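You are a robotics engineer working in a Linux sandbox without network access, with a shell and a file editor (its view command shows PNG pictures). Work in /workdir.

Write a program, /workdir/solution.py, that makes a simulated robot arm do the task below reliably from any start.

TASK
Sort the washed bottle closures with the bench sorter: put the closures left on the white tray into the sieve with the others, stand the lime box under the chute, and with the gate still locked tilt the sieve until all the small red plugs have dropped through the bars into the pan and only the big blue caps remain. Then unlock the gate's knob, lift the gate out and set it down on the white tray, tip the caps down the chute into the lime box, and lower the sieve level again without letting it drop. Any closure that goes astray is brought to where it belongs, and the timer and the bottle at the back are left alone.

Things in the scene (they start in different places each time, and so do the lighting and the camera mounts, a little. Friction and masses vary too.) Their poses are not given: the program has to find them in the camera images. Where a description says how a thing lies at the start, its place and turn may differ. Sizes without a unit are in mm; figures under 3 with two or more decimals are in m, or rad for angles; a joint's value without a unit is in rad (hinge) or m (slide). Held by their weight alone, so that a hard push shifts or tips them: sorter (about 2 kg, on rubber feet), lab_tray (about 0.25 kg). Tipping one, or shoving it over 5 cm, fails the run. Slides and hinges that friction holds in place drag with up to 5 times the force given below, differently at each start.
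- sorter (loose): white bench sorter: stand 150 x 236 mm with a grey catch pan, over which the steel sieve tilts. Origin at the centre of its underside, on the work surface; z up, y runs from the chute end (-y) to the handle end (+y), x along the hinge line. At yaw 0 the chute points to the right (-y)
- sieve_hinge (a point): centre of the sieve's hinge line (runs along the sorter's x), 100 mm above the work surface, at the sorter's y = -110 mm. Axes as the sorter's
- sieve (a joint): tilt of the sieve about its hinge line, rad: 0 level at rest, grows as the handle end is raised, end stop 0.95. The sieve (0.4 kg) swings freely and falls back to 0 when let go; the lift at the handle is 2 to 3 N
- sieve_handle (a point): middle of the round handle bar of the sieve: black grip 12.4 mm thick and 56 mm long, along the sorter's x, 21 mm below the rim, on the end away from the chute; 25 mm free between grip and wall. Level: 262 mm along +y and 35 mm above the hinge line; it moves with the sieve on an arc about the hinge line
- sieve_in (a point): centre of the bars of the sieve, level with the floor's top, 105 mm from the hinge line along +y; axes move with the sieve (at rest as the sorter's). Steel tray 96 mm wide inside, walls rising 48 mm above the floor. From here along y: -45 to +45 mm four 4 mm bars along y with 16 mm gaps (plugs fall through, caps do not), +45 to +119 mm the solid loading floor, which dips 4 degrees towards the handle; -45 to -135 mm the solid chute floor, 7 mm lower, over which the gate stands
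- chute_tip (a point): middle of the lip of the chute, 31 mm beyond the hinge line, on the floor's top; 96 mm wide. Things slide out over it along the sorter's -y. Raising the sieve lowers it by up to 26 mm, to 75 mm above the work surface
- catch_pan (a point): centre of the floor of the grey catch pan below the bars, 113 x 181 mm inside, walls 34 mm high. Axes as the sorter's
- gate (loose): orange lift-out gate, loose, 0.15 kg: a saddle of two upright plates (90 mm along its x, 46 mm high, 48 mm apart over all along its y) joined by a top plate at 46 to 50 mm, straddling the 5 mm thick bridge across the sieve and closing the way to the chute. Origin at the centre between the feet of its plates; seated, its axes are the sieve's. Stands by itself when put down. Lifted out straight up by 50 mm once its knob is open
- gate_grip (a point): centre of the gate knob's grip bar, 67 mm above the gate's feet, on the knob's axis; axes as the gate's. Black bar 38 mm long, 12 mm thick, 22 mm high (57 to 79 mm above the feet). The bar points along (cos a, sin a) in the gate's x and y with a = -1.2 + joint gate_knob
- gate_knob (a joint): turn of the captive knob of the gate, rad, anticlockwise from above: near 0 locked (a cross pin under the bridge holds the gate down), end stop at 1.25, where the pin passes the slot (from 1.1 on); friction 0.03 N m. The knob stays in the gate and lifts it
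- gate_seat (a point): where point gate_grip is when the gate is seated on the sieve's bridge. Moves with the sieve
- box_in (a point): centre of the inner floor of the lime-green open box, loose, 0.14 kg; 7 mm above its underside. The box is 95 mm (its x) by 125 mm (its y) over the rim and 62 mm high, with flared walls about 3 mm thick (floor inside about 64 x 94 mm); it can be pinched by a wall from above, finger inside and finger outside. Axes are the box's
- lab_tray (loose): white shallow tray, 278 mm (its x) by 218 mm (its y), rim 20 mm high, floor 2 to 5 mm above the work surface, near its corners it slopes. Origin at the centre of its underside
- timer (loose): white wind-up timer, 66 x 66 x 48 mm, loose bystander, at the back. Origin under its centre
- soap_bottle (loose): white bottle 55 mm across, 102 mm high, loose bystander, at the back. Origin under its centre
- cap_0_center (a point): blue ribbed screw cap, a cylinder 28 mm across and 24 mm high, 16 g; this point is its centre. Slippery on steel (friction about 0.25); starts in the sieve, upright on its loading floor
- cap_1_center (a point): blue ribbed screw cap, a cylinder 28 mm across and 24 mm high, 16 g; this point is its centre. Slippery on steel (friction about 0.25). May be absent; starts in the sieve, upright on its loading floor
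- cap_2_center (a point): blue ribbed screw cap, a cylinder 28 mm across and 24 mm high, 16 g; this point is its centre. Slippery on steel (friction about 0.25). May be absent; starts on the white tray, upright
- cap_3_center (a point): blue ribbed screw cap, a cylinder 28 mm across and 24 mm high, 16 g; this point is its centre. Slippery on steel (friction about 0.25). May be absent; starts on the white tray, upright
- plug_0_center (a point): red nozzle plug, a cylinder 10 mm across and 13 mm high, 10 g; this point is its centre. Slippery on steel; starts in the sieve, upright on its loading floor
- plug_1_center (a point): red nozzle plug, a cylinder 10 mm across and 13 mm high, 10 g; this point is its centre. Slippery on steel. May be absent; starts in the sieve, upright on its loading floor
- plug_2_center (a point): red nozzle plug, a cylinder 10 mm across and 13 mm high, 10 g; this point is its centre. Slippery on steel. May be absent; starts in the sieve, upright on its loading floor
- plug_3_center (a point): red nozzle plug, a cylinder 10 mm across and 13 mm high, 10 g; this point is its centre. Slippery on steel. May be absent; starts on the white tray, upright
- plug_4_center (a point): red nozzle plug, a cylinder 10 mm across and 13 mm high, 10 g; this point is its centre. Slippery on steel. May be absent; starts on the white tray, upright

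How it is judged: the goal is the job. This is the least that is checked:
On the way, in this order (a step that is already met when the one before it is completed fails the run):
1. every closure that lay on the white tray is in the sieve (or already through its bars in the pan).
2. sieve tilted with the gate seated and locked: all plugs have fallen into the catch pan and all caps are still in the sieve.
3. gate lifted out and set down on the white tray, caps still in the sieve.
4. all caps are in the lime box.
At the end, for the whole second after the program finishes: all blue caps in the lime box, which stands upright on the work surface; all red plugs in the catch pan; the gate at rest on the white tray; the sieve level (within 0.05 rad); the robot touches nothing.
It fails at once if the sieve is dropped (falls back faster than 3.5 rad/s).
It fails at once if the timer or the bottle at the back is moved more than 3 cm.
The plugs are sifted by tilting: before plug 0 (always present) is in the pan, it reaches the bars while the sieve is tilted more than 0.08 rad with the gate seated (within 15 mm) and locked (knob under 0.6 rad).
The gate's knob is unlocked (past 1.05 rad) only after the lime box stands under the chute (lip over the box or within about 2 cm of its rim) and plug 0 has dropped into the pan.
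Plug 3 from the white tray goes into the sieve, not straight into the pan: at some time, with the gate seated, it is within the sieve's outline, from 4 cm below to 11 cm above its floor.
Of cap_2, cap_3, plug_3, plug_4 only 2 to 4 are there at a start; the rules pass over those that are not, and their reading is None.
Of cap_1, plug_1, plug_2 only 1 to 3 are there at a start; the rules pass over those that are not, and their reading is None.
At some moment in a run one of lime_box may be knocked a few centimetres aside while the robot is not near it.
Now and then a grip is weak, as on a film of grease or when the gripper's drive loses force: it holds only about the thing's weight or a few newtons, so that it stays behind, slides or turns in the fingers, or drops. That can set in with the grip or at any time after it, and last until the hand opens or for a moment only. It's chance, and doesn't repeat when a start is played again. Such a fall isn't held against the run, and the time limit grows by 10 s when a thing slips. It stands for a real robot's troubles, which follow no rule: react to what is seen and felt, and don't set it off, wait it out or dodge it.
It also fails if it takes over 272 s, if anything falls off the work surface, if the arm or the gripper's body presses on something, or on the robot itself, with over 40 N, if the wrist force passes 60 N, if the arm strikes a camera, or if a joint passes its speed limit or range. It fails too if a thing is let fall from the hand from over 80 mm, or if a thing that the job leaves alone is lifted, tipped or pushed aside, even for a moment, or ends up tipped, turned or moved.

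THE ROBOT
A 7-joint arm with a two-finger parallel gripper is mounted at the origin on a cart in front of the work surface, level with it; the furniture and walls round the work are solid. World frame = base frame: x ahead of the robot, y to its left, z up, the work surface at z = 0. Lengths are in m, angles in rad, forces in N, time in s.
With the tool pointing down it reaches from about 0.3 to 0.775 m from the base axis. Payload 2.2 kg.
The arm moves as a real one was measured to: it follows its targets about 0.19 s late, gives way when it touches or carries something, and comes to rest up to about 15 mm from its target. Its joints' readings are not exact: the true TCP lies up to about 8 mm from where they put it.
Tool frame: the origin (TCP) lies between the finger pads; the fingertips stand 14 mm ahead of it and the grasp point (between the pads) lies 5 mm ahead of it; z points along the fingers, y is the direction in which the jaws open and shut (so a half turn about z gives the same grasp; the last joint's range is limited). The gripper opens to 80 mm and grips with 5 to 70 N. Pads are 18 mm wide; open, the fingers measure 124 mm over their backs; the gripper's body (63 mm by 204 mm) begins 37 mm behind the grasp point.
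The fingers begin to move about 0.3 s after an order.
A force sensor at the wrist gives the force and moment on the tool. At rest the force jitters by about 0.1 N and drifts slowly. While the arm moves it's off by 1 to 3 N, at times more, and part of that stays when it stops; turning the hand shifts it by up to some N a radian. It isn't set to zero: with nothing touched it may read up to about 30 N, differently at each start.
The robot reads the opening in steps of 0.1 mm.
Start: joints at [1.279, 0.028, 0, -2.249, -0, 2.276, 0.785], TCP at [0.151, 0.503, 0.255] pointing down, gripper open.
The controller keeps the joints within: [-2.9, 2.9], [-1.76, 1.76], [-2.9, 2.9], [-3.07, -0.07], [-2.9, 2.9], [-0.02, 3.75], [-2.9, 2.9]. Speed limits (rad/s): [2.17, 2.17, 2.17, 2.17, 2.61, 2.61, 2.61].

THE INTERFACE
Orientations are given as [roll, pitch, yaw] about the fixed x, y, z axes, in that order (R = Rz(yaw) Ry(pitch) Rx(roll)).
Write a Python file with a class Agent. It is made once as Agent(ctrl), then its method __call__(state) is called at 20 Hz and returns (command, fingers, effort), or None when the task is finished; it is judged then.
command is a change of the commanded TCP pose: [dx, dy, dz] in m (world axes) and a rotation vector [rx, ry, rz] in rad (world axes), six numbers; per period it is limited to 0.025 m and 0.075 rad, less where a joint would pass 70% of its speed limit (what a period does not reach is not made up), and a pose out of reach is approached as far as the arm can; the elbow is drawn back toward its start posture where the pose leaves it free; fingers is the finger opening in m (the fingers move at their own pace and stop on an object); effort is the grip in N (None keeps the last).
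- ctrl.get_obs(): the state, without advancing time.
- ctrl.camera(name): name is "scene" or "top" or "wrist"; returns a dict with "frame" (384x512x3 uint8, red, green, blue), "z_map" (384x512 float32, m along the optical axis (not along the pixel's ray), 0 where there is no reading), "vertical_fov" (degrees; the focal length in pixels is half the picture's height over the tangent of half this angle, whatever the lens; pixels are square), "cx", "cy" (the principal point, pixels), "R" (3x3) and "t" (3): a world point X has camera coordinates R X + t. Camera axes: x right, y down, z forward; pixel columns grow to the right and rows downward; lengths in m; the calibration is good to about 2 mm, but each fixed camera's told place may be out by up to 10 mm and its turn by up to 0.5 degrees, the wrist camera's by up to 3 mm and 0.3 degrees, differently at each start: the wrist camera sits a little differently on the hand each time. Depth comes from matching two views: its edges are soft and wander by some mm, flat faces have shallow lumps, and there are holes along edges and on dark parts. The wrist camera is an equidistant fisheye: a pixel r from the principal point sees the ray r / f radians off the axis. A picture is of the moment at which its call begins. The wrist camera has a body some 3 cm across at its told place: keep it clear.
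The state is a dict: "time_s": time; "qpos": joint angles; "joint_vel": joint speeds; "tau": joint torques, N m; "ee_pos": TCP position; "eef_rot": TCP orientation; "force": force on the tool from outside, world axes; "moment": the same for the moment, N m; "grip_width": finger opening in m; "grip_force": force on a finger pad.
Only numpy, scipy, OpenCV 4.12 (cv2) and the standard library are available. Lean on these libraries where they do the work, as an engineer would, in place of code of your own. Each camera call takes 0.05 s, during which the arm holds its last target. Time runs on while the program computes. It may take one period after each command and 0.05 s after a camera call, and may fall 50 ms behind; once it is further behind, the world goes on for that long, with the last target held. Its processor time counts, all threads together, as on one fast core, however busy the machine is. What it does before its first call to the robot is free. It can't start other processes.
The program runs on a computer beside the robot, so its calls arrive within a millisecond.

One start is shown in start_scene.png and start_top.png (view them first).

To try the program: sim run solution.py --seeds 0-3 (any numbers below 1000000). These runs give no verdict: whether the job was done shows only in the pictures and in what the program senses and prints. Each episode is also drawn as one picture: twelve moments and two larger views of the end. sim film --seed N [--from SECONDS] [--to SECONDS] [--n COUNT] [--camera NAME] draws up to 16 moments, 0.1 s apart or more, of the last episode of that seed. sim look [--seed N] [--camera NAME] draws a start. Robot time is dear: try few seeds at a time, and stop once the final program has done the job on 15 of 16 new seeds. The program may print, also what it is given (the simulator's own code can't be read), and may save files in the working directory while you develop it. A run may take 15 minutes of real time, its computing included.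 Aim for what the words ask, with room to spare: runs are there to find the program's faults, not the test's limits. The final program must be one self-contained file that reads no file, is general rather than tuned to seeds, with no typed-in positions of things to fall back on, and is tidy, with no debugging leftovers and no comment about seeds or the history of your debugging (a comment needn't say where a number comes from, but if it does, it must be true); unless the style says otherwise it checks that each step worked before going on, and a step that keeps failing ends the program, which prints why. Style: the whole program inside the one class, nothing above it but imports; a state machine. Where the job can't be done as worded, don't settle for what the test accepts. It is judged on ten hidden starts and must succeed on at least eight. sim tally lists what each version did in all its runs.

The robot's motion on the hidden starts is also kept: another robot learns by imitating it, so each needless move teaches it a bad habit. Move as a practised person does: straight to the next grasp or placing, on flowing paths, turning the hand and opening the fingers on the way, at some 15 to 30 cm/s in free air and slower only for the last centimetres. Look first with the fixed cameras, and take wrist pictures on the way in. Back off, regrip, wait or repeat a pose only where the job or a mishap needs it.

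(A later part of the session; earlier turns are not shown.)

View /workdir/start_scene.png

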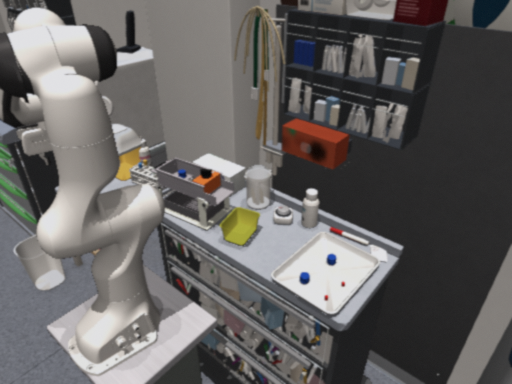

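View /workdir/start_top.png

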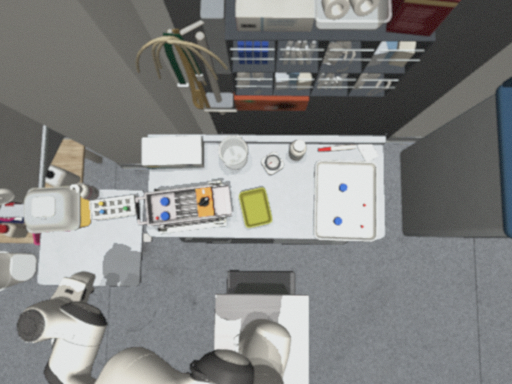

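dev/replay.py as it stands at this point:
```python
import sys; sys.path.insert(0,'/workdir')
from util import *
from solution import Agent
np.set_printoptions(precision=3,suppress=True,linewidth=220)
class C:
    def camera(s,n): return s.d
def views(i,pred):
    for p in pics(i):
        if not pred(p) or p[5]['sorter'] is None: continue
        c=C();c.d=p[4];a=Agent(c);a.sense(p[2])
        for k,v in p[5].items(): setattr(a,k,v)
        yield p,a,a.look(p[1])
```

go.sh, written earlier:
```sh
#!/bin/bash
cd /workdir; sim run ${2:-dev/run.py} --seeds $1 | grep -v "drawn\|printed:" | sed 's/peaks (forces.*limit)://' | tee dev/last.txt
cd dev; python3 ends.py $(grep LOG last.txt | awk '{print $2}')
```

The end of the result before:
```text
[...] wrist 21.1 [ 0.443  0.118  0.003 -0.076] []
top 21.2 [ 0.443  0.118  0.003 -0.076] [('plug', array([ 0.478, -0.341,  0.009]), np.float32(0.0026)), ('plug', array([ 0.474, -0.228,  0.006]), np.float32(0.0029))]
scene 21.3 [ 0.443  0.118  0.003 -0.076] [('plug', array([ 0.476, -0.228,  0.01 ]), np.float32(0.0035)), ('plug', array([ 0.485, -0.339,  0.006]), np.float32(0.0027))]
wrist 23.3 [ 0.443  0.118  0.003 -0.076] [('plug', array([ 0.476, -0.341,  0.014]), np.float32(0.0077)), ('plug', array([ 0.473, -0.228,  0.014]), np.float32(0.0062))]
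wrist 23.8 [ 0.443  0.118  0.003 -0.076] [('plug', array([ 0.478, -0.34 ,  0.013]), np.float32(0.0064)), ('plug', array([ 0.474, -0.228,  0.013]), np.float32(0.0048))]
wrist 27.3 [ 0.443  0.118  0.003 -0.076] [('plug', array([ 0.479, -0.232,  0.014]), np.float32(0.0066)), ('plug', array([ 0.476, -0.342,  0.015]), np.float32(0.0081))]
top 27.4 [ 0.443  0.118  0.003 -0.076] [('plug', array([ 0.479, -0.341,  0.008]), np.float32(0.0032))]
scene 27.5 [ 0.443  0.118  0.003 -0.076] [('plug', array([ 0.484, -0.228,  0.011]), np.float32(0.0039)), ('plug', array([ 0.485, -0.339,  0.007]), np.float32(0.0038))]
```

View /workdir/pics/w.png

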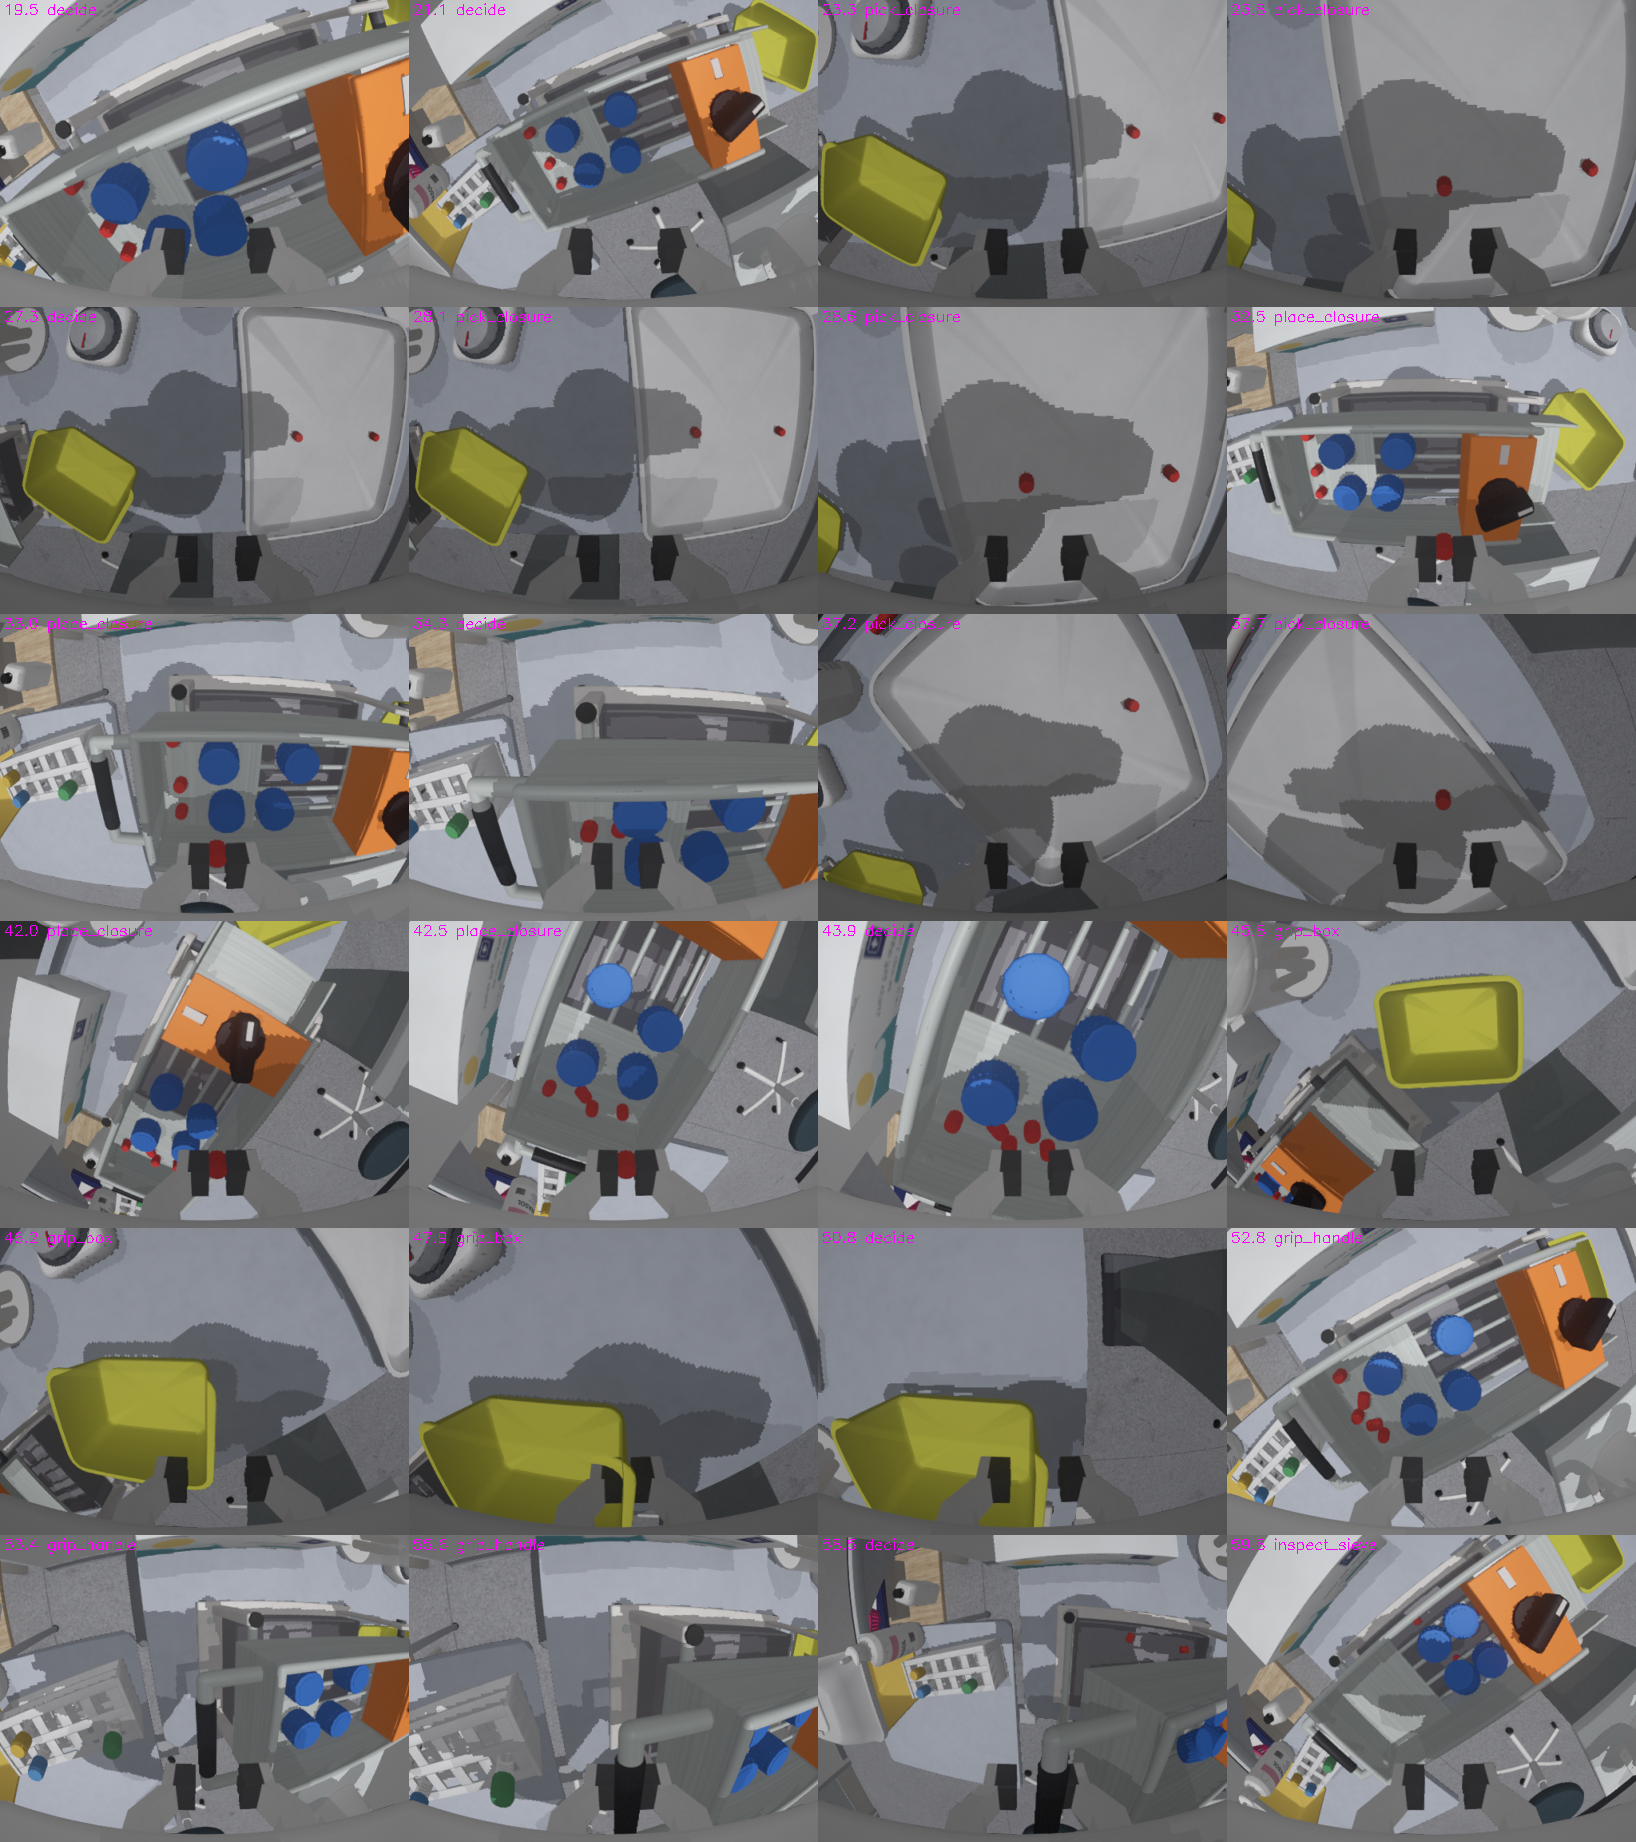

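```bash
cd /workdir/dev; python3 - <<'E'
from replay import *
import glob
i='27878_2097'
for p,a,v in views(i,lambda p:19<p[2]['time_s']<20):
    print(p[1],[(c.kind,a.to_local(a.sorter,c.at)) for c in a.find_closures(v) if c.kind=='plug' and c.at[0]<.72])
lim=np.array([2.17]*4+[2.61]*3)
for f in sorted(glob.glob('../data/log_278*.pkl')):
    L=loadall(f);V=abs(np.array([l['st']['joint_vel'] for l in L]))/lim;B=np.array([l['bias'] for l in L])
    print(f,V.max(0),abs(B).max(0))
L=loadall(f'../data/log_{i}.pkl')
for l in L:
    if 50.3<l['st']['time_s']<53.8: print('%.2f'%l['st']['time_s'],(l['st']['joint_vel']/lim).round(2),l['st']['qpos'][[0,2,3,6]].round(2),(l['bias'][:3]*1e3).round(),((l['hand']-l['plan'])[:3]*1e3).round(),((l['sent']-l['hand'])[:3]*1e3).round())
E
```

```text
wrist [('plug', array([0.007, 0.051, 0.159])), ('plug', array([0.03 , 0.215, 0.111])), ('plug', array([-0.006,  0.213,  0.11 ])), ('plug', array([-0.03 ,  0.212,  0.109]))]
top [('plug', array([ 0.071, -0.456,  0.003])), ('plug', array([ 0.057, -0.342,  0.008])), ('plug', array([-0.051,  0.707,  0.096]))]
scene [('plug', array([-0.001,  0.461,  0.084])), ('plug', array([-0.008,  0.209,  0.116])), ('plug', array([ 0.059, -0.344,  0.008])), ('plug', array([ 0.075, -0.454,  0.005]))]
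../data/log_27877_2094.pkl [0.29  0.416 0.244 0.481 0.277 0.378 0.478] [0.018 0.009 0.012 0.035 0.038 0.036]
../data/log_27877_2099.pkl [0.42  0.399 0.473 0.447 0.492 0.356 0.679] [0.018 0.01  0.011 0.031 0.038 0.034]
../data/log_27878_2095.pkl [0.237 0.4   0.141 0.408 0.303 0.344 0.48 ] [0.017 0.009 0.011 0.029 0.038 0.031]
../data/log_27878_2097.pkl [0.572 0.399 0.658 0.465 0.638 0.405 0.674] [0.016 0.015 0.02  0.039 0.037 0.04 ]
50.35 [-0.01 -0.    0.01  0.01 -0.   -0.    0.  ] [ 0.33 -0.13 -2.83  2.34] [0. 0. 0.] [2. 0. 0.] [-2. -0. -0.]
50.40 [ 0. -0. -0.  0.  0. -0.  0.] [ 0.33 -0.13 -2.83  2.34] [0. 0. 0.] [2. 0. 0.] [-2. -0. -0.]
50.45 [-0.  0.  0.  0.  0. -0.  0.] [ 0.33 -0.13 -2.83  2.34] [0. 0. 0.] [2. 0. 0.] [-2. -0. -0.]
50.50 [-0. -0. -0. -0.  0. -0. -0.] [ 0.33 -0.13 -2.83  2.34] [0. 0. 0.] [2. 0. 0.] [-2. -0. -0.]
50.55 [-0. -0.  0.  0. -0.  0.  0.] [ 0.33 -0.13 -2.83  2.34] [0. 0. 0.] [2. 0. 0.] [-2. -0. -0.]
50.60 [-0. -0. -0.  0. -0.  0. -0.] [ 0.33 -0.13 -2.83  2.34] [0. 0. 0.] [2. 0. 0.] [-2. -0. -0.]
50.65 [ 0. -0.  0. -0.  0.  0.  0.] [ 0.33 -0.13 -2.83  2.34] [0. 0. 0.] [2. 0. 0.] [-2. -0. -0.]
50.70 [-0. -0.  0.  0. -0.  0. -0.] [ 0.33 -0.13 -2.83  2.34] [0. 0. 0.] [2. 0. 0.] [-2. -0. -0.]
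50.75 [-0. -0.  0.  0. -0.  0. -0.] [ 0.33 -0.13 -2.83  2.34] [0. 0. 0.] [2. 0. 0.] [-2. -0. -0.]
50.80 [-0.  0. -0. -0. -0.  0. -0.] [ 0.33 -0.13 -2.83  2.34] [0. 0. 0.] [0. 0. 0.] [-0.  0.  0.]
50.90 [-0.  0. -0.  0.  0. -0. -0.] [ 0.33 -0.13 -2.83  2.34] [-0.  0.  0.] [ 0. -0. -0.] [-0.  0.  2.]
51.00 [-0.   -0.    0.   -0.   -0.    0.01  0.  ] [ 0.33 -0.13 -2.83  2.34] [-0.  0.  0.] [ 0. -0. -0.] [-1.  0.  8.]
51.10 [ 0. -0. -0.  0. -0.  0.  0.] [ 0.32 -0.13 -2.83  2.34] [-0.  0.  0.] [ 1. -0. -1.] [-3.  1. 18.]
51.15 [ 0.02 -0.   -0.03 -0.   -0.02 -0.    0.  ] [ 0.33 -0.13 -2.83  2.34] [-0.  0.  0.] [ 1. -1. -3.] [-4.  1. 24.]
51.20 [ 0.13 -0.02 -0.17 -0.   -0.05 -0.    0.01] [ 0.33 -0.14 -2.83  2.34] [-0.  0.  1.] [ 2. -2. -4.] [-6.  4. 31.]
51.25 [ 0.29 -0.04 -0.36 -0.   -0.1  -0.    0.05] [ 0.36 -0.17 -2.83  2.34] [-1.  1.  2.] [ 4. -4. -6.] [-9.  8. 38.]
51.30 [ 0.42 -0.08 -0.5  -0.01 -0.16 -0.05  0.1 ] [ 0.39 -0.21 -2.83  2.35] [-2.  2.  2.] [ 7. -7. -7.] [-13.  15.  43.]
51.35 [ 0.51 -0.11 -0.59 -0.01 -0.24 -0.09  0.17] [ 0.44 -0.27 -2.83  2.37] [-2.  2.  3.] [  9. -10.  -8.] [-16.  21.  49.]
51.40 [ 0.56 -0.14 -0.64 -0.02 -0.33 -0.12  0.24] [ 0.5  -0.34 -2.83  2.39] [-3.  3.  4.] [ 11. -11. -10.] [-18.  26.  56.]
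51.45 [ 0.57 -0.16 -0.66 -0.03 -0.44 -0.14  0.33] [ 0.56 -0.41 -2.84  2.43] [-4.  4.  4.] [ 13. -11. -11.] [-20.  31.  63.]
51.50 [ 0.54 -0.19 -0.63 -0.03 -0.54 -0.15  0.41] [ 0.63 -0.48 -2.84  2.48] [-4.  4.  5.] [ 14. -10. -12.] [-20.  35.  70.]
51.55 [ 0.45 -0.21 -0.54 -0.01 -0.6  -0.17  0.46] [ 0.68 -0.54 -2.84  2.54] [-5.  5.  6.] [ 14.  -8. -15.] [-19.  38.  77.]
51.60 [ 0.32 -0.24 -0.41  0.   -0.64 -0.21  0.47] [ 0.72 -0.6  -2.84  2.6 ] [-5.  6.  6.] [ 14.  -7. -18.] [-18.  41.  83.]
51.65 [ 0.18 -0.29 -0.24  0.01 -0.63 -0.28  0.45] [ 0.75 -0.63 -2.84  2.66] [-6.  6.  7.] [ 12.  -5. -22.] [-15.  44.  88.]
51.70 [ 0.06 -0.34 -0.06  0.03 -0.55 -0.35  0.37] [ 0.76 -0.65 -2.84  2.71] [-7.  6.  8.] [  9.  -3. -26.] [-10.  47.  91.]
51.75 [ 0.01 -0.37  0.03  0.05 -0.41 -0.4   0.23] [ 0.76 -0.65 -2.84  2.75] [-7.  7.  8.] [  7.  -2. -29.] [-6. 50. 93.]
51.80 [ 0.   -0.38  0.09  0.08 -0.27 -0.41  0.09] [ 0.76 -0.64 -2.83  2.77] [-8.  7.  9.] [  5.  -2. -31.] [-3. 53. 92.]
51.85 [ 0.01 -0.36  0.13  0.11 -0.16 -0.4   0.  ] [ 0.77 -0.63 -2.82  2.78] [-9.  7.  9.] [  4.  -2. -31.] [-1. 57. 90.]
51.90 [ 0.03 -0.32  0.16  0.13 -0.1  -0.38 -0.02] [ 0.77 -0.61 -2.81  2.78] [-9.  7. 10.] [  3.  -2. -29.] [-0. 61. 85.]
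51.95 [ 0.05 -0.28  0.19  0.15 -0.04 -0.36 -0.08] [ 0.77 -0.59 -2.79  2.77] [-9.  7. 11.] [  3.  -2. -27.] [-0. 63. 80.]
52.00 [ 0.07 -0.22  0.2   0.17 -0.   -0.35 -0.14] [ 0.78 -0.57 -2.77  2.76] [-10.   8.  11.] [  3.  -2. -24.] [ 0. 65. 73.]
52.05 [ 0.09 -0.16  0.2   0.19 -0.   -0.33 -0.17] [ 0.79 -0.55 -2.75  2.74] [-10.   8.  12.] [  2.  -2. -21.] [ 2. 67. 65.]
52.10 [ 0.11 -0.1   0.19  0.21  0.   -0.31 -0.2 ] [ 0.8  -0.53 -2.73  2.71] [-10.   8.  13.] [  1.  -2. -19.] [ 3. 69. 56.]
52.15 [ 0.12 -0.03  0.18  0.23  0.03 -0.28 -0.23] [ 0.81 -0.51 -2.71  2.68] [-10.   8.  13.] [  0.  -2. -16.] [ 5. 72. 48.]
52.20 [ 0.13  0.02  0.17  0.23  0.08 -0.25 -0.28] [ 0.82 -0.49 -2.68  2.65] [-10.   8.  14.] [ -1.  -3. -14.] [ 7. 74. 39.]
52.25 [ 0.13  0.06  0.16  0.24  0.12 -0.23 -0.32] [ 0.84 -0.47 -2.66  2.61] [-10.   8.  15.] [ -3.  -3. -12.] [10. 76. 31.]
52.30 [ 0.13  0.12  0.15  0.26  0.14 -0.2  -0.35] [ 0.85 -0.45 -2.63  2.57] [-10.   9.  15.] [-4. -3. -9.] [13. 77. 24.]
52.35 [ 0.12  0.18  0.14  0.28  0.15 -0.18 -0.37] [ 0.87 -0.44 -2.6   2.52] [-9.  9. 16.] [-6. -4. -6.] [16. 79. 18.]
52.40 [ 0.11  0.24  0.14  0.3   0.16 -0.16 -0.38] [ 0.88 -0.42 -2.57  2.47] [-8.  9. 16.] [-7. -5. -4.] [18. 80. 14.]
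52.45 [ 0.09  0.29  0.15  0.33  0.15 -0.16 -0.39] [ 0.89 -0.41 -2.53  2.42] [-8. 10. 17.] [-7. -5. -2.] [19. 82. 11.]
52.50 [ 0.07  0.33  0.15  0.36  0.15 -0.16 -0.39] [ 0.9  -0.39 -2.5   2.37] [-7. 10. 17.] [-7. -6. -0.] [20. 83.  9.]
52.55 [ 0.05  0.35  0.16  0.38  0.14 -0.16 -0.39] [ 0.9  -0.37 -2.46  2.32] [-6. 11. 17.] [-7. -6.  0.] [20. 84.  8.]
52.60 [ 0.03  0.37  0.17  0.41  0.12 -0.17 -0.39] [ 0.91 -0.36 -2.41  2.27] [-6. 12. 17.] [-6. -6.  0.] [19. 85.  7.]
52.65 [ 0.02  0.38  0.17  0.42  0.11 -0.17 -0.38] [ 0.91 -0.34 -2.37  2.22] [-5. 12. 17.] [-5. -6. -0.] [19. 85.  8.]
52.70 [ 0.    0.39  0.18  0.44  0.1  -0.18 -0.38] [ 0.91 -0.32 -2.32  2.17] [-5. 13. 17.] [-4. -6. -1.] [18. 85.  9.]
52.75 [ 0.    0.39  0.17  0.45  0.09 -0.19 -0.38] [ 0.91 -0.3  -2.27  2.12] [-4. 13. 17.] [-4. -5. -1.] [18. 85. 10.]
52.80 [ 0.    0.38  0.16  0.46  0.07 -0.2  -0.37] [ 0.91 -0.28 -2.22  2.07] [-4. 14. 17.] [-3. -4. -2.] [17. 83. 11.]
52.95 [ 0.    0.3   0.1   0.37  0.03 -0.13 -0.19] [ 0.91 -0.24 -2.07  1.95] [-4. 13. 18.] [ 1.  9. -6.] [10. 58. 16.]
53.00 [-0.    0.25  0.07  0.3   0.02 -0.11 -0.18] [ 0.91 -0.23 -2.04  1.93] [-4. 12. 19.] [ 0.  5. -7.] [10. 57. 17.]
53.05 [-0.01  0.23  0.07  0.29  0.01 -0.14 -0.26] [ 0.91 -0.22 -2.01  1.9 ] [-4. 12. 19.] [-1. -0. -8.] [10. 56. 16.]
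53.10 [-0.02  0.24  0.09  0.33  0.01 -0.17 -0.31] [ 0.91 -0.21 -1.97  1.86] [-4. 12. 20.] [-2. -5. -8.] [10. 53. 15.]
53.15 [-0.03  0.24  0.1   0.35  0.01 -0.17 -0.3 ] [ 0.91 -0.2  -1.94  1.82] [-3. 13. 20.] [-3. -8. -7.] [ 8. 47. 13.]
53.20 [-0.03  0.24  0.1   0.34  0.01 -0.15 -0.25] [ 0.91 -0.19 -1.9   1.78] [-3. 14. 20.] [-3. -8. -6.] [ 6. 39. 10.]
53.25 [-0.03  0.22  0.08  0.3   0.   -0.11 -0.19] [ 0.9  -0.18 -1.86  1.75] [-3. 14. 20.] [-2. -7. -5.] [ 4. 31.  8.]
53.30 [-0.02  0.2   0.06  0.24  0.   -0.06 -0.14] [ 0.9  -0.17 -1.83  1.73] [-3. 15. 20.] [-1. -5. -4.] [ 1. 24.  8.]
53.35 [-0.02  0.18  0.04  0.17  0.   -0.02 -0.1 ] [ 0.9  -0.16 -1.81  1.72] [-3. 15. 20.] [-0. -3. -4.] [-1. 18.  9.]
53.50 [-0.02  0.09  0.01  0.05  0.    0.   -0.04] [ 0.89 -0.16 -1.78  1.69] [-3. 15. 20.] [  3.   0. -11.] [-7. 11. 21.]
53.55 [-0.02  0.06  0.01  0.03 -0.    0.   -0.03] [ 0.89 -0.16 -1.77  1.69] [-3. 15. 20.] [  3.   0. -11.] [-9. 11. 22.]
53.60 [-0.02  0.04  0.    0.01 -0.   -0.   -0.02] [ 0.89 -0.15 -1.77  1.68] [-4. 15. 20.] [  4.   1. -11.] [-10.  11.  22.]
53.65 [-0.02  0.02  0.   -0.    0.   -0.   -0.  ] [ 0.88 -0.15 -1.77  1.68] [-4. 15. 20.] [  4.   0. -10.] [-11.  11.  21.]
53.70 [-0.01  0.02  0.01 -0.    0.    0.    0.  ] [ 0.88 -0.15 -1.77  1.68] [-5. 15. 20.] [ 5.  0. -9.] [-13.  11.  19.]
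53.75 [-0.01  0.01  0.01 -0.01  0.   -0.    0.  ] [ 0.88 -0.15 -1.77  1.68] [-6. 15. 20.] [ 5.  0. -7.] [-13.  11.  17.]
```

```bash
cd /workdir && wc -l solution.py && sed -n 1,420p solution.py
```

```bash
cd /workdir && sed -n 420,800p solution.py
```

```bash
cd /workdir && sed -n 800,1300p solution.py
```

```bash
cd /workdir/dev && cat ed.py run.py go.sh util.py replay.py; ls data | tail -20; cd ..; sim tally | tail -40
```

```text
1231 solution.py
from collections import Counter, deque
from itertools import product
from types import SimpleNamespace

import cv2
import numpy as np
from scipy.optimize import least_squares
from scipy.spatial.transform import Rotation


class Agent:
    """Sorts bottle closures with the bench sorter.

    A state machine: each state is a generator that yields once per control
    period and returns the name of the next state. `decide` looks at the bench
    after every step and chooses what is still to do, so it is also the check
    that the step worked. A Mishap leads to `recover`.

    A hand pose is [x, y, z, yaw, tilt about x, tilt about y].
    A thing's frame is [x, y, z, yaw]. The sorter's frame has the sorter's axes
    and its origin on the work surface below the middle of the hinge.
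    """

    class Mishap(Exception):
        """A step went wrong and may be tried again."""

    # Motion
    PERIOD = 0.05
    FAST, BRISK, NEAR, SLOW = 0.27, 0.17, 0.09, 0.05
    TURN_RATE = 1.25
    SMOOTHING = np.array([1, 2, 3, 4, 5, 4, 3, 2, 1]) / 25
    ARM_LAG = np.array([0, 0, 0.08, 0.25, 0.28, 0.25, 0.1, 0.04])
    YAW_RANGE = (-1.97, 3.3)            # hand yaw less its bearing from the base
    BUMP_FORCE = 16.0
    MAX_TRIES = 4

    # Hand
    TIP = 0.014                         # fingertips ahead of the TCP
    PAD_SIDE, PAD_BACK = 0.00875, -0.0044

    # Height map: x and y of its first cell, cell size, cells
    MAP_ORIGIN, CELL, MAP_SHAPE = np.array([0.26, -0.56]), 0.002, (270, 590)

    # Parts as blocks (x0, x1, y0, y1, z0, z1) in their thing's frame
    STAND = 1e-3 * np.array([
        (-75, 75, -8, 228, 0, 9), (-57, 57, 22, 205, 9, 12),
        (-58, -56, 22, 205, 9, 46), (56, 58, 22, 205, 9, 46),
        (-58, 58, 21, 23, 9, 46), (-58, 58, 204, 206, 9, 46),
        (-70, -58, 202, 219, 9, 98), (58, 70, 202, 219, 9, 98),
        (-67, -61, -9, 35, 9, 119), (61, 67, -9, 35, 9, 119)])
    SIEVE = 1e-3 * np.array([
        (-48, 48, -31, 60, 99, 101), (-48, 48, 150, 175, 104, 107),
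        (-48, 48, 175, 200, 102, 105.4), (-48, 48, 200, 224, 100, 103.7),
        (-32, -28, 60, 150, 104, 108), (-12, -8, 60, 150, 104, 108),
        (8, 12, 60, 150, 104, 108), (28, 32, 60, 150, 104, 108),
        (-50, -48, -31, 17, 99, 134), (48, 50, -31, 17, 99, 134),
        (-43, -36, 227, 262, 131, 139), (36, 43, 227, 262, 131, 139),
        (-40, 40, 256, 268, 129, 141), (-50, 50, 225, 228.5, 100, 160),
        (-50, -48, 17, 226, 100, 160), (48, 50, 17, 226, 100, 160), (-48, 48, 27, 65, 151, 156)])
    SEATED_GATE = 1e-3 * np.array([(-45, 45, 22, 70, 110, 161)])
    KNOB_BAR = 1e-3 * np.array([(-19, 19, -6, 6, 168, 190)])
    TRAY = 1e-3 * np.array([
        (-139, 139, -109, 109, 0, 3), (-139, -130, -109, 109, 0, 20), (130, 139, -109, 109, 0, 20),
        (-139, 139, -109, -100, 0, 20), (-139, 139, 100, 109, 0, 20)])
    BOX = 1e-3 * np.array([
        (-47, 47, -62, 62, 0, 7), (-47, -38, -62, 62, 0, 62), (38, 47, -62, 62, 0, 62),
        (-47, 47, -62, -53, 0, 62), (-47, 47, 53, 62, 0, 62)])
    BOX_RIM, BOX_HEIGHT, BOX_FLARE = np.array([0.0475, 0.0625]), 0.062, 0.115
    BOX_WALL = np.array([0.0363, 0.0513])       # middle of the walls at the underside's level
    HINGE, HANDLE = np.array([0, 0, 0.1]), np.array([0, 0.262, 0.135])
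    KNOB, KNOB_LOCKED, KNOB_OPEN = np.array([0, 0.046, 0.177]), -1.2, 1.22
    GATE_HANG = 0.072                   # the gate's feet below the TCP

    # Closures: size, fingertip height over the support, jaw opening, accepted grip widths
    CLOSURES = {
        "cap": SimpleNamespace(radius=0.014, height=0.024, tips=0.011, opening=0.043,
                               widths=(0.019, 0.040), area=(150e-6, 4500e-6)),
        "plug": SimpleNamespace(radius=0.005, height=0.013, tips=0.003, opening=0.028,
                                widths=(0.007, 0.019), area=(20e-6, 520e-6))}

    def __init__(self, ctrl):
        self.ctrl = ctrl
        self.machine = self.run()
        self.now = None
        self.route = deque()
        self.opening, self.effort = 0.08, 20.0
        self.correcting = True
        self.forces = deque(maxlen=3)
        self.held = None
        self.lenses = {}
        self.camera_shift = {name: np.zeros(3) for name in ("top", "scene", "wrist")}
        self.strays = []
        self.loaded = []
        self.gate_place = "seat"
        self.knob_turn = 0.0
        self.box = None
        self.sifted = self.poured = self.just_tilted = False
        self.tries = Counter()

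    def __call__(self, state):
        self.sense(state)
        try:
            next(self.machine)
        except StopIteration:
            return None
        return self.servo(), self.opening, self.effort

    # ------------------------------------------------------------------ states

    def run(self):
        state = "survey"
        while state != "end":
            self.tare()
            try:
                following = yield from getattr(self, state)()
                self.tries[state, "mishap"] = 0
                state = following
            except self.Mishap as mishap:
                print(f"{self.now['time_s']:.1f} s, {state}: {mishap}")
                self.tries[state, "mishap"] += 1
                if state == "survey" or self.tries[state, "mishap"] >= self.MAX_TRIES:
                    self.verdict = f"Stopped: {state} keeps failing ({mishap})."
                    state = "end" if state in ("survey", "recover", "give_up") else "give_up"
                else:
                    self.failed_state, state = state, "recover"
        print(self.verdict)

    def survey(self):
        """Find everything from above, then measure the sorter while flying over it."""
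        self.calibrate_wrist()
        top, scene = fixed = self.fixed_views = [self.level(self.look(name)) for name in ("top", "scene")]
        self.sorter = self.find_sorter(top)
        self.sorter = from_top = self.fit_sorter(top, softness=0.005)
        self.box = self.fit_box([top])
        self.shift_camera(scene, (self.box - self.fit_box([scene]))[:3] * [1, 1, 0])
        over = [self.pose(self.to_world(self.sorter, [0, y, 0.255]), self.sorter[3] + np.pi / 2)
                for y in (0.24, 0.04, -0.1)]
        yield from self.tick()
        for waypoint in over:
            self.go(waypoint, self.FAST)
        yield from self.until(lambda: len(self.route) < 2)
        wrist = self.look("wrist")
        for softness in (0.01, 0.004, 0.0015):
            self.sorter = self.fit_sorter(wrist, softness=softness)
            yield from self.tick()
        shift = (self.sorter - from_top)[:3]
        self.box[:3] += shift
        for view in fixed:
            self.shift_camera(view, shift)
        self.note_load(wrist)
        yield from self.tick()
        self.map_bench(top)
        yield from self.tick()
        self.note_fixtures(fixed)
        self.gate_points = self.gate_cloud(top, self.to_world(self.sorter, self.KNOB))
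        self.strays = self.find_strays(fixed)
        return self.next_step()

    def decide(self):
        """Look at the result of the last step while the hand withdraws."""
        views = []
        for name in ("wrist", "top", "scene"):
            views.append(self.look(name))
            yield from self.tick()
        self.fixed_views = views[1:]
        self.locate_gate(views)
        self.box = self.fit_box(views)
        self.strays = self.find_strays(views)
        return self.next_step()

    def next_step(self):
        if self.just_tilted:
            step = "inspect_sieve"
        elif self.gate_place == "astray":
            step = "grip_gate"
        elif self.strays:
            step = "pick_closure"
        elif not self.poured and not self.box_catches(self.box):
            step = "grip_box"
        elif self.gate_place == "seat":
            step = "grip_gate" if self.sifted else "grip_handle"
        elif not self.poured:
            step = "grip_handle"
        else:
            step = "finish"
        self.tries[step] += 1
        if self.tries[step] > (3 if step == "pick_closure" else 2) * self.MAX_TRIES:
            self.verdict = f"Stopped: {step} has been repeated without getting the job done."
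            return "give_up"
        return step

    def pick_closure(self):
        closure = min(self.strays, key=lambda c: (c.kind != "cap", np.linalg.norm(c.at[:2] - self.aim[:2])))
        kind = self.CLOSURES[closure.kind]
        self.release_pose = self.plan_release(closure.kind)
        grasp = self.plan_closure_grasp(closure, self.release_pose[3])
        self.strays = [c for c in self.strays if c is not closure]

        def locate(view, pose):
            near = [c for c in self.find_closures(view) if c.kind == closure.kind
                    and np.linalg.norm(c.at[:2] - closure.at[:2]) < 0.035]
            if near:
                found = min(near, key=lambda c: np.linalg.norm(c.at[:2] - closure.at[:2]))
                closure.at, closure.support = found.at, found.support
                return self.closure_grasp(found, pose[3], pose[4:])

        yield from self.reach(grasp, kind.opening, locate)
        yield from self.grip(closure.kind, kind.widths, 20)
        return "place_closure"

    def place_closure(self):
        kind = self.held.name
        local = self.pose_in(self.sorter, self.release_pose)

        def locate(view, _):
            self.sorter = self.fit_sorter(view, around=local[:3])
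            return self.pose_from(self.sorter, local)

        yield from self.reach(self.release_pose, None, locate)
        if self.in_sorter(self.release_pose):
            self.loaded.append((kind, local[:2]))
            self.sifted = self.poured = False
        yield from self.release(self.now["grip_width"] + 0.007)
        return "decide"

    def grip_box(self):
        """Pinch a wall of the box. The close look at it also trues up the fixed cameras."""
        plan = self.box_plan = self.plan_box_move()

        def locate(view, _):
            self.box = self.fit_box([view])
            return self.pose_from(self.box, plan.hold)

        yield from self.reach(self.pose_from(self.box, plan.hold), 0.03, locate)
        for view in self.fixed_views:
            error = (self.box - self.fit_box([view]))[:3] * [1, 1, 0]
            if np.linalg.norm(error) < 0.01:
                self.shift_camera(view, error)
        yield from self.grip("box", (0.0015, 0.014), 50)
        self.box = self.fit_box([self.look("wrist")])
        return "place_box"

    def place_box(self):
        plan = self.box_plan
        hold = self.pose_in(self.box, self.aim)
        goal = np.r_[plan.goal[:2], self.box[2], plan.goal[3]]
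        for i, frame in enumerate(self.box_path(self.box, plan.via, goal)):
            self.go(self.pose_from(frame, hold), self.BRISK if i else self.NEAR)
        placed = self.pose_from(goal, hold)
        yield from self.until(lambda: not self.route)
        yield from self.until(lambda: np.linalg.norm(self.hand[:2] - placed[:2]) < 0.012, timeout=1.5)
        yield from self.set_down(placed, 0.002)
        self.box = goal
        yield from self.release(0.028)
        return "decide"

    def grip_handle(self):
        """The hand leans outward, to clear the wall and to bring a finger under the bar."""
        local = self.pose(self.HANDLE, 0, (-0.3, 0), depth=0.002)

        def locate(view, _):
            if self.box_moved():
                raise self.Mishap("the box has moved from under the chute")
            self.sorter = self.fit_sorter(view, around=self.HANDLE)
            return self.pose_from(self.sorter, local)

        yield from self.reach(self.pose_from(self.sorter, local), 0.022, locate)
        yield from self.grip("handle", (0.008, 0.017), 45)
        if not self.bar_is_deep(self.look("wrist")):
            yield from self.release(0.022)
            raise self.Mishap("the handle is held by the fingertips only")
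        self.level_pose = self.aim.copy()
        return "sift" if self.gate_place == "seat" else "pour"

    def sift(self):
        self.tries["sift"] += 1
        yield from self.tilt_until_clear("plug", 0.42 + 0.12 * self.tries["sift"])
        return "lower_sieve"

    def pour(self):
        self.tries["pour"] += 1
        yield from self.tilt_until_clear("cap", 0.4 + 0.1 * self.tries["pour"])
        return "lower_sieve"

    def lower_sieve(self):
        self.route.clear()
        self.tilt(0.05, 0.6)
        self.tilt(0.0, 0.15)
        yield from self.until(lambda: self.tilt_angle(self.hand) < 0.08)
        self.tare()
        yield from self.until(lambda: self.arrived(0.002) or self.force[2] > 8, timeout=2)
        if self.tilt_angle(self.hand) > 0.06:
            raise self.Mishap("the sieve does not come down")
        yield from self.release(0.022)
        return "decide"

    def inspect_sieve(self):
        """Look down into the sieve on the way from the handle, for anything left behind."""
        seated = self.gate_place == "seat"
        if seated:
            self.travel(self.pose_from(self.sorter, self.pose([-0.025, 0.17, 0.235], -0.5)))
            self.go(self.pose_from(self.sorter, self.pose([-0.005, 0.07, 0.24], -1.05)), self.BRISK)
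            yield from self.until(lambda: not self.route)
        else:
            self.travel(self.pose_from(self.sorter, self.pose([-0.02, 0.21, 0.24], 0)))
            yield from self.settle(0.01)
        self.note_load(self.look("wrist"))
        left = [kind for kind, _ in self.loaded if kind == "plug" or not seated]
        if left:
            print(f"Still in the sieve: {', '.join(left)}.")
        self.sifted, self.poured, self.just_tilted = not left, not left and not seated, False
        return self.next_step()

    def grip_gate(self):
        seated = self.gate_place == "seat"
        if seated:
            local = self.pose(self.KNOB, self.KNOB_LOCKED + self.knob_turn, depth=0.005)
            grasp, width = self.pose_from(self.sorter, local), 0.012
        else:
            grasp, width = self.gate_grasp(self.gate_points, self.aim[3])

        def locate(view, pose):
            points = self.gate_cloud(view, pose[:3])
            if len(points) < 200:
                return None
            if not seated:
                found, across = self.gate_grasp(points, pose[3])
                self.opening = min(across + 0.024, 0.08)
                return found
            self.sorter = self.fit_sorter(view, around=self.KNOB)
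            found, across = self.gate_grasp(points, self.sorter[3] - 0.6)
            expected = self.pose_from(self.sorter, local)
            whole_bar = 0.009 < across < 0.017 and np.linalg.norm(found[:2] - expected[:2]) < 0.007
            return found if whole_bar else expected

        yield from self.reach(grasp, min(width + 0.024, 0.08), locate)
        yield from self.grip("gate", (0.002, 0.075), 45)
        self.gate_hang = self.GATE_HANG if seated else self.aim[2] - self.sorter[2]
        if not seated:
            return "set_gate_down"
        self.box = self.fit_box([self.look("wrist"), self.look("scene")])
        if self.box_catches(self.box):
            return "unlock"
        yield from self.release(0.036)
        return "decide"

    def unlock(self):
        turned = self.aim.copy()
        turned[3] = self.sorter[3] + self.KNOB_LOCKED + self.KNOB_OPEN
        self.go(turned, self.SLOW)
        yield from self.until(lambda: not self.route)
        yield from self.until(lambda: abs(self.hand[3] - turned[3]) < 0.03, timeout=1.5)
        if abs(self.hand[3] - turned[3]) > 0.1:
            raise self.Mishap("the knob does not turn")
        self.knob_turn = self.KNOB_OPEN
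        return "lift_gate"

    def lift_gate(self):
        """Draw the gate straight up, yielding sideways, and stop if it takes the sieve along."""
        start = self.aim[2]
        self.go(self.aim + [0, 0, 0.012, 0, 0, 0], self.SLOW)
        self.go(self.aim + [0, 0, 0.078, 0, 0, 0], self.NEAR)
        while self.route:
            yield from self.tick()
            if self.force[2] < -10:
                self.stop()
                self.go(np.r_[self.aim[:2], start, self.aim[3:]], self.SLOW)
                yield from self.settle(0.003)
                raise self.Mishap("the gate sticks")
            sideways = self.force[:2] - np.clip(self.force[:2], -2, 2)
            self.nudge(0.0002 * np.r_[sideways, 0])
        self.gate_place = "astray"
        return "set_gate_down"

    def set_gate_down(self):
        spot = self.plan_gate_spot()
        self.travel(spot + [0, 0, 0.03, 0, 0, 0])
        yield from self.until(lambda: not self.route)
        yield from self.set_down(spot, 0.015 if self.gate_hang == self.GATE_HANG else 0.07)
        self.gate_place = "tray"
        yield from self.release(min(self.now["grip_width"] + 0.016, 0.08))
        return "decide"

    def finish(self):
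        yield from self.settle(0.005)
        self.verdict = ("Done: the sieve is empty and level, the gate is on the tray, "
                        "and no closure is seen astray.")
        return "end"

    def recover(self):
        """Halt, get clear, and go on from whatever the mishap has left."""
        self.route.clear()
        self.correcting = True
        if self.held and self.held.name == "handle":
            return "lower_sieve"
        if self.held and self.failed_state in ("place_closure", "set_gate_down"):
            self.withdraw(0.03)
            yield from self.settle(0.005)
            if self.failed_state == "place_closure":
                self.loaded.append((self.held.name, self.to_local(self.sorter, self.release_pose[:3])[:2]))
                self.release_pose = self.plan_release(self.held.name)
            return self.failed_state
        if self.held and self.held.name == "box":
            yield from self.set_down(np.r_[self.aim[:2], self.held.height, self.aim[3:]], 0.002)
        if self.held:
            yield from self.release(min(self.now["grip_width"] + 0.014, 0.08))
        else:
            self.opening = max(self.opening, 0.02)
            self.withdraw(np.clip(0.26 - self.aim[2], 0, 0.07))
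        yield from self.settle(0.005)
        yield from self.pause(0.3)
        return "decide"

    def give_up(self):
        self.route.clear()
        if self.held and self.held.name == "handle":
            yield from self.lower_sieve()
        yield from self.settle(0.005)
        return "end"
```

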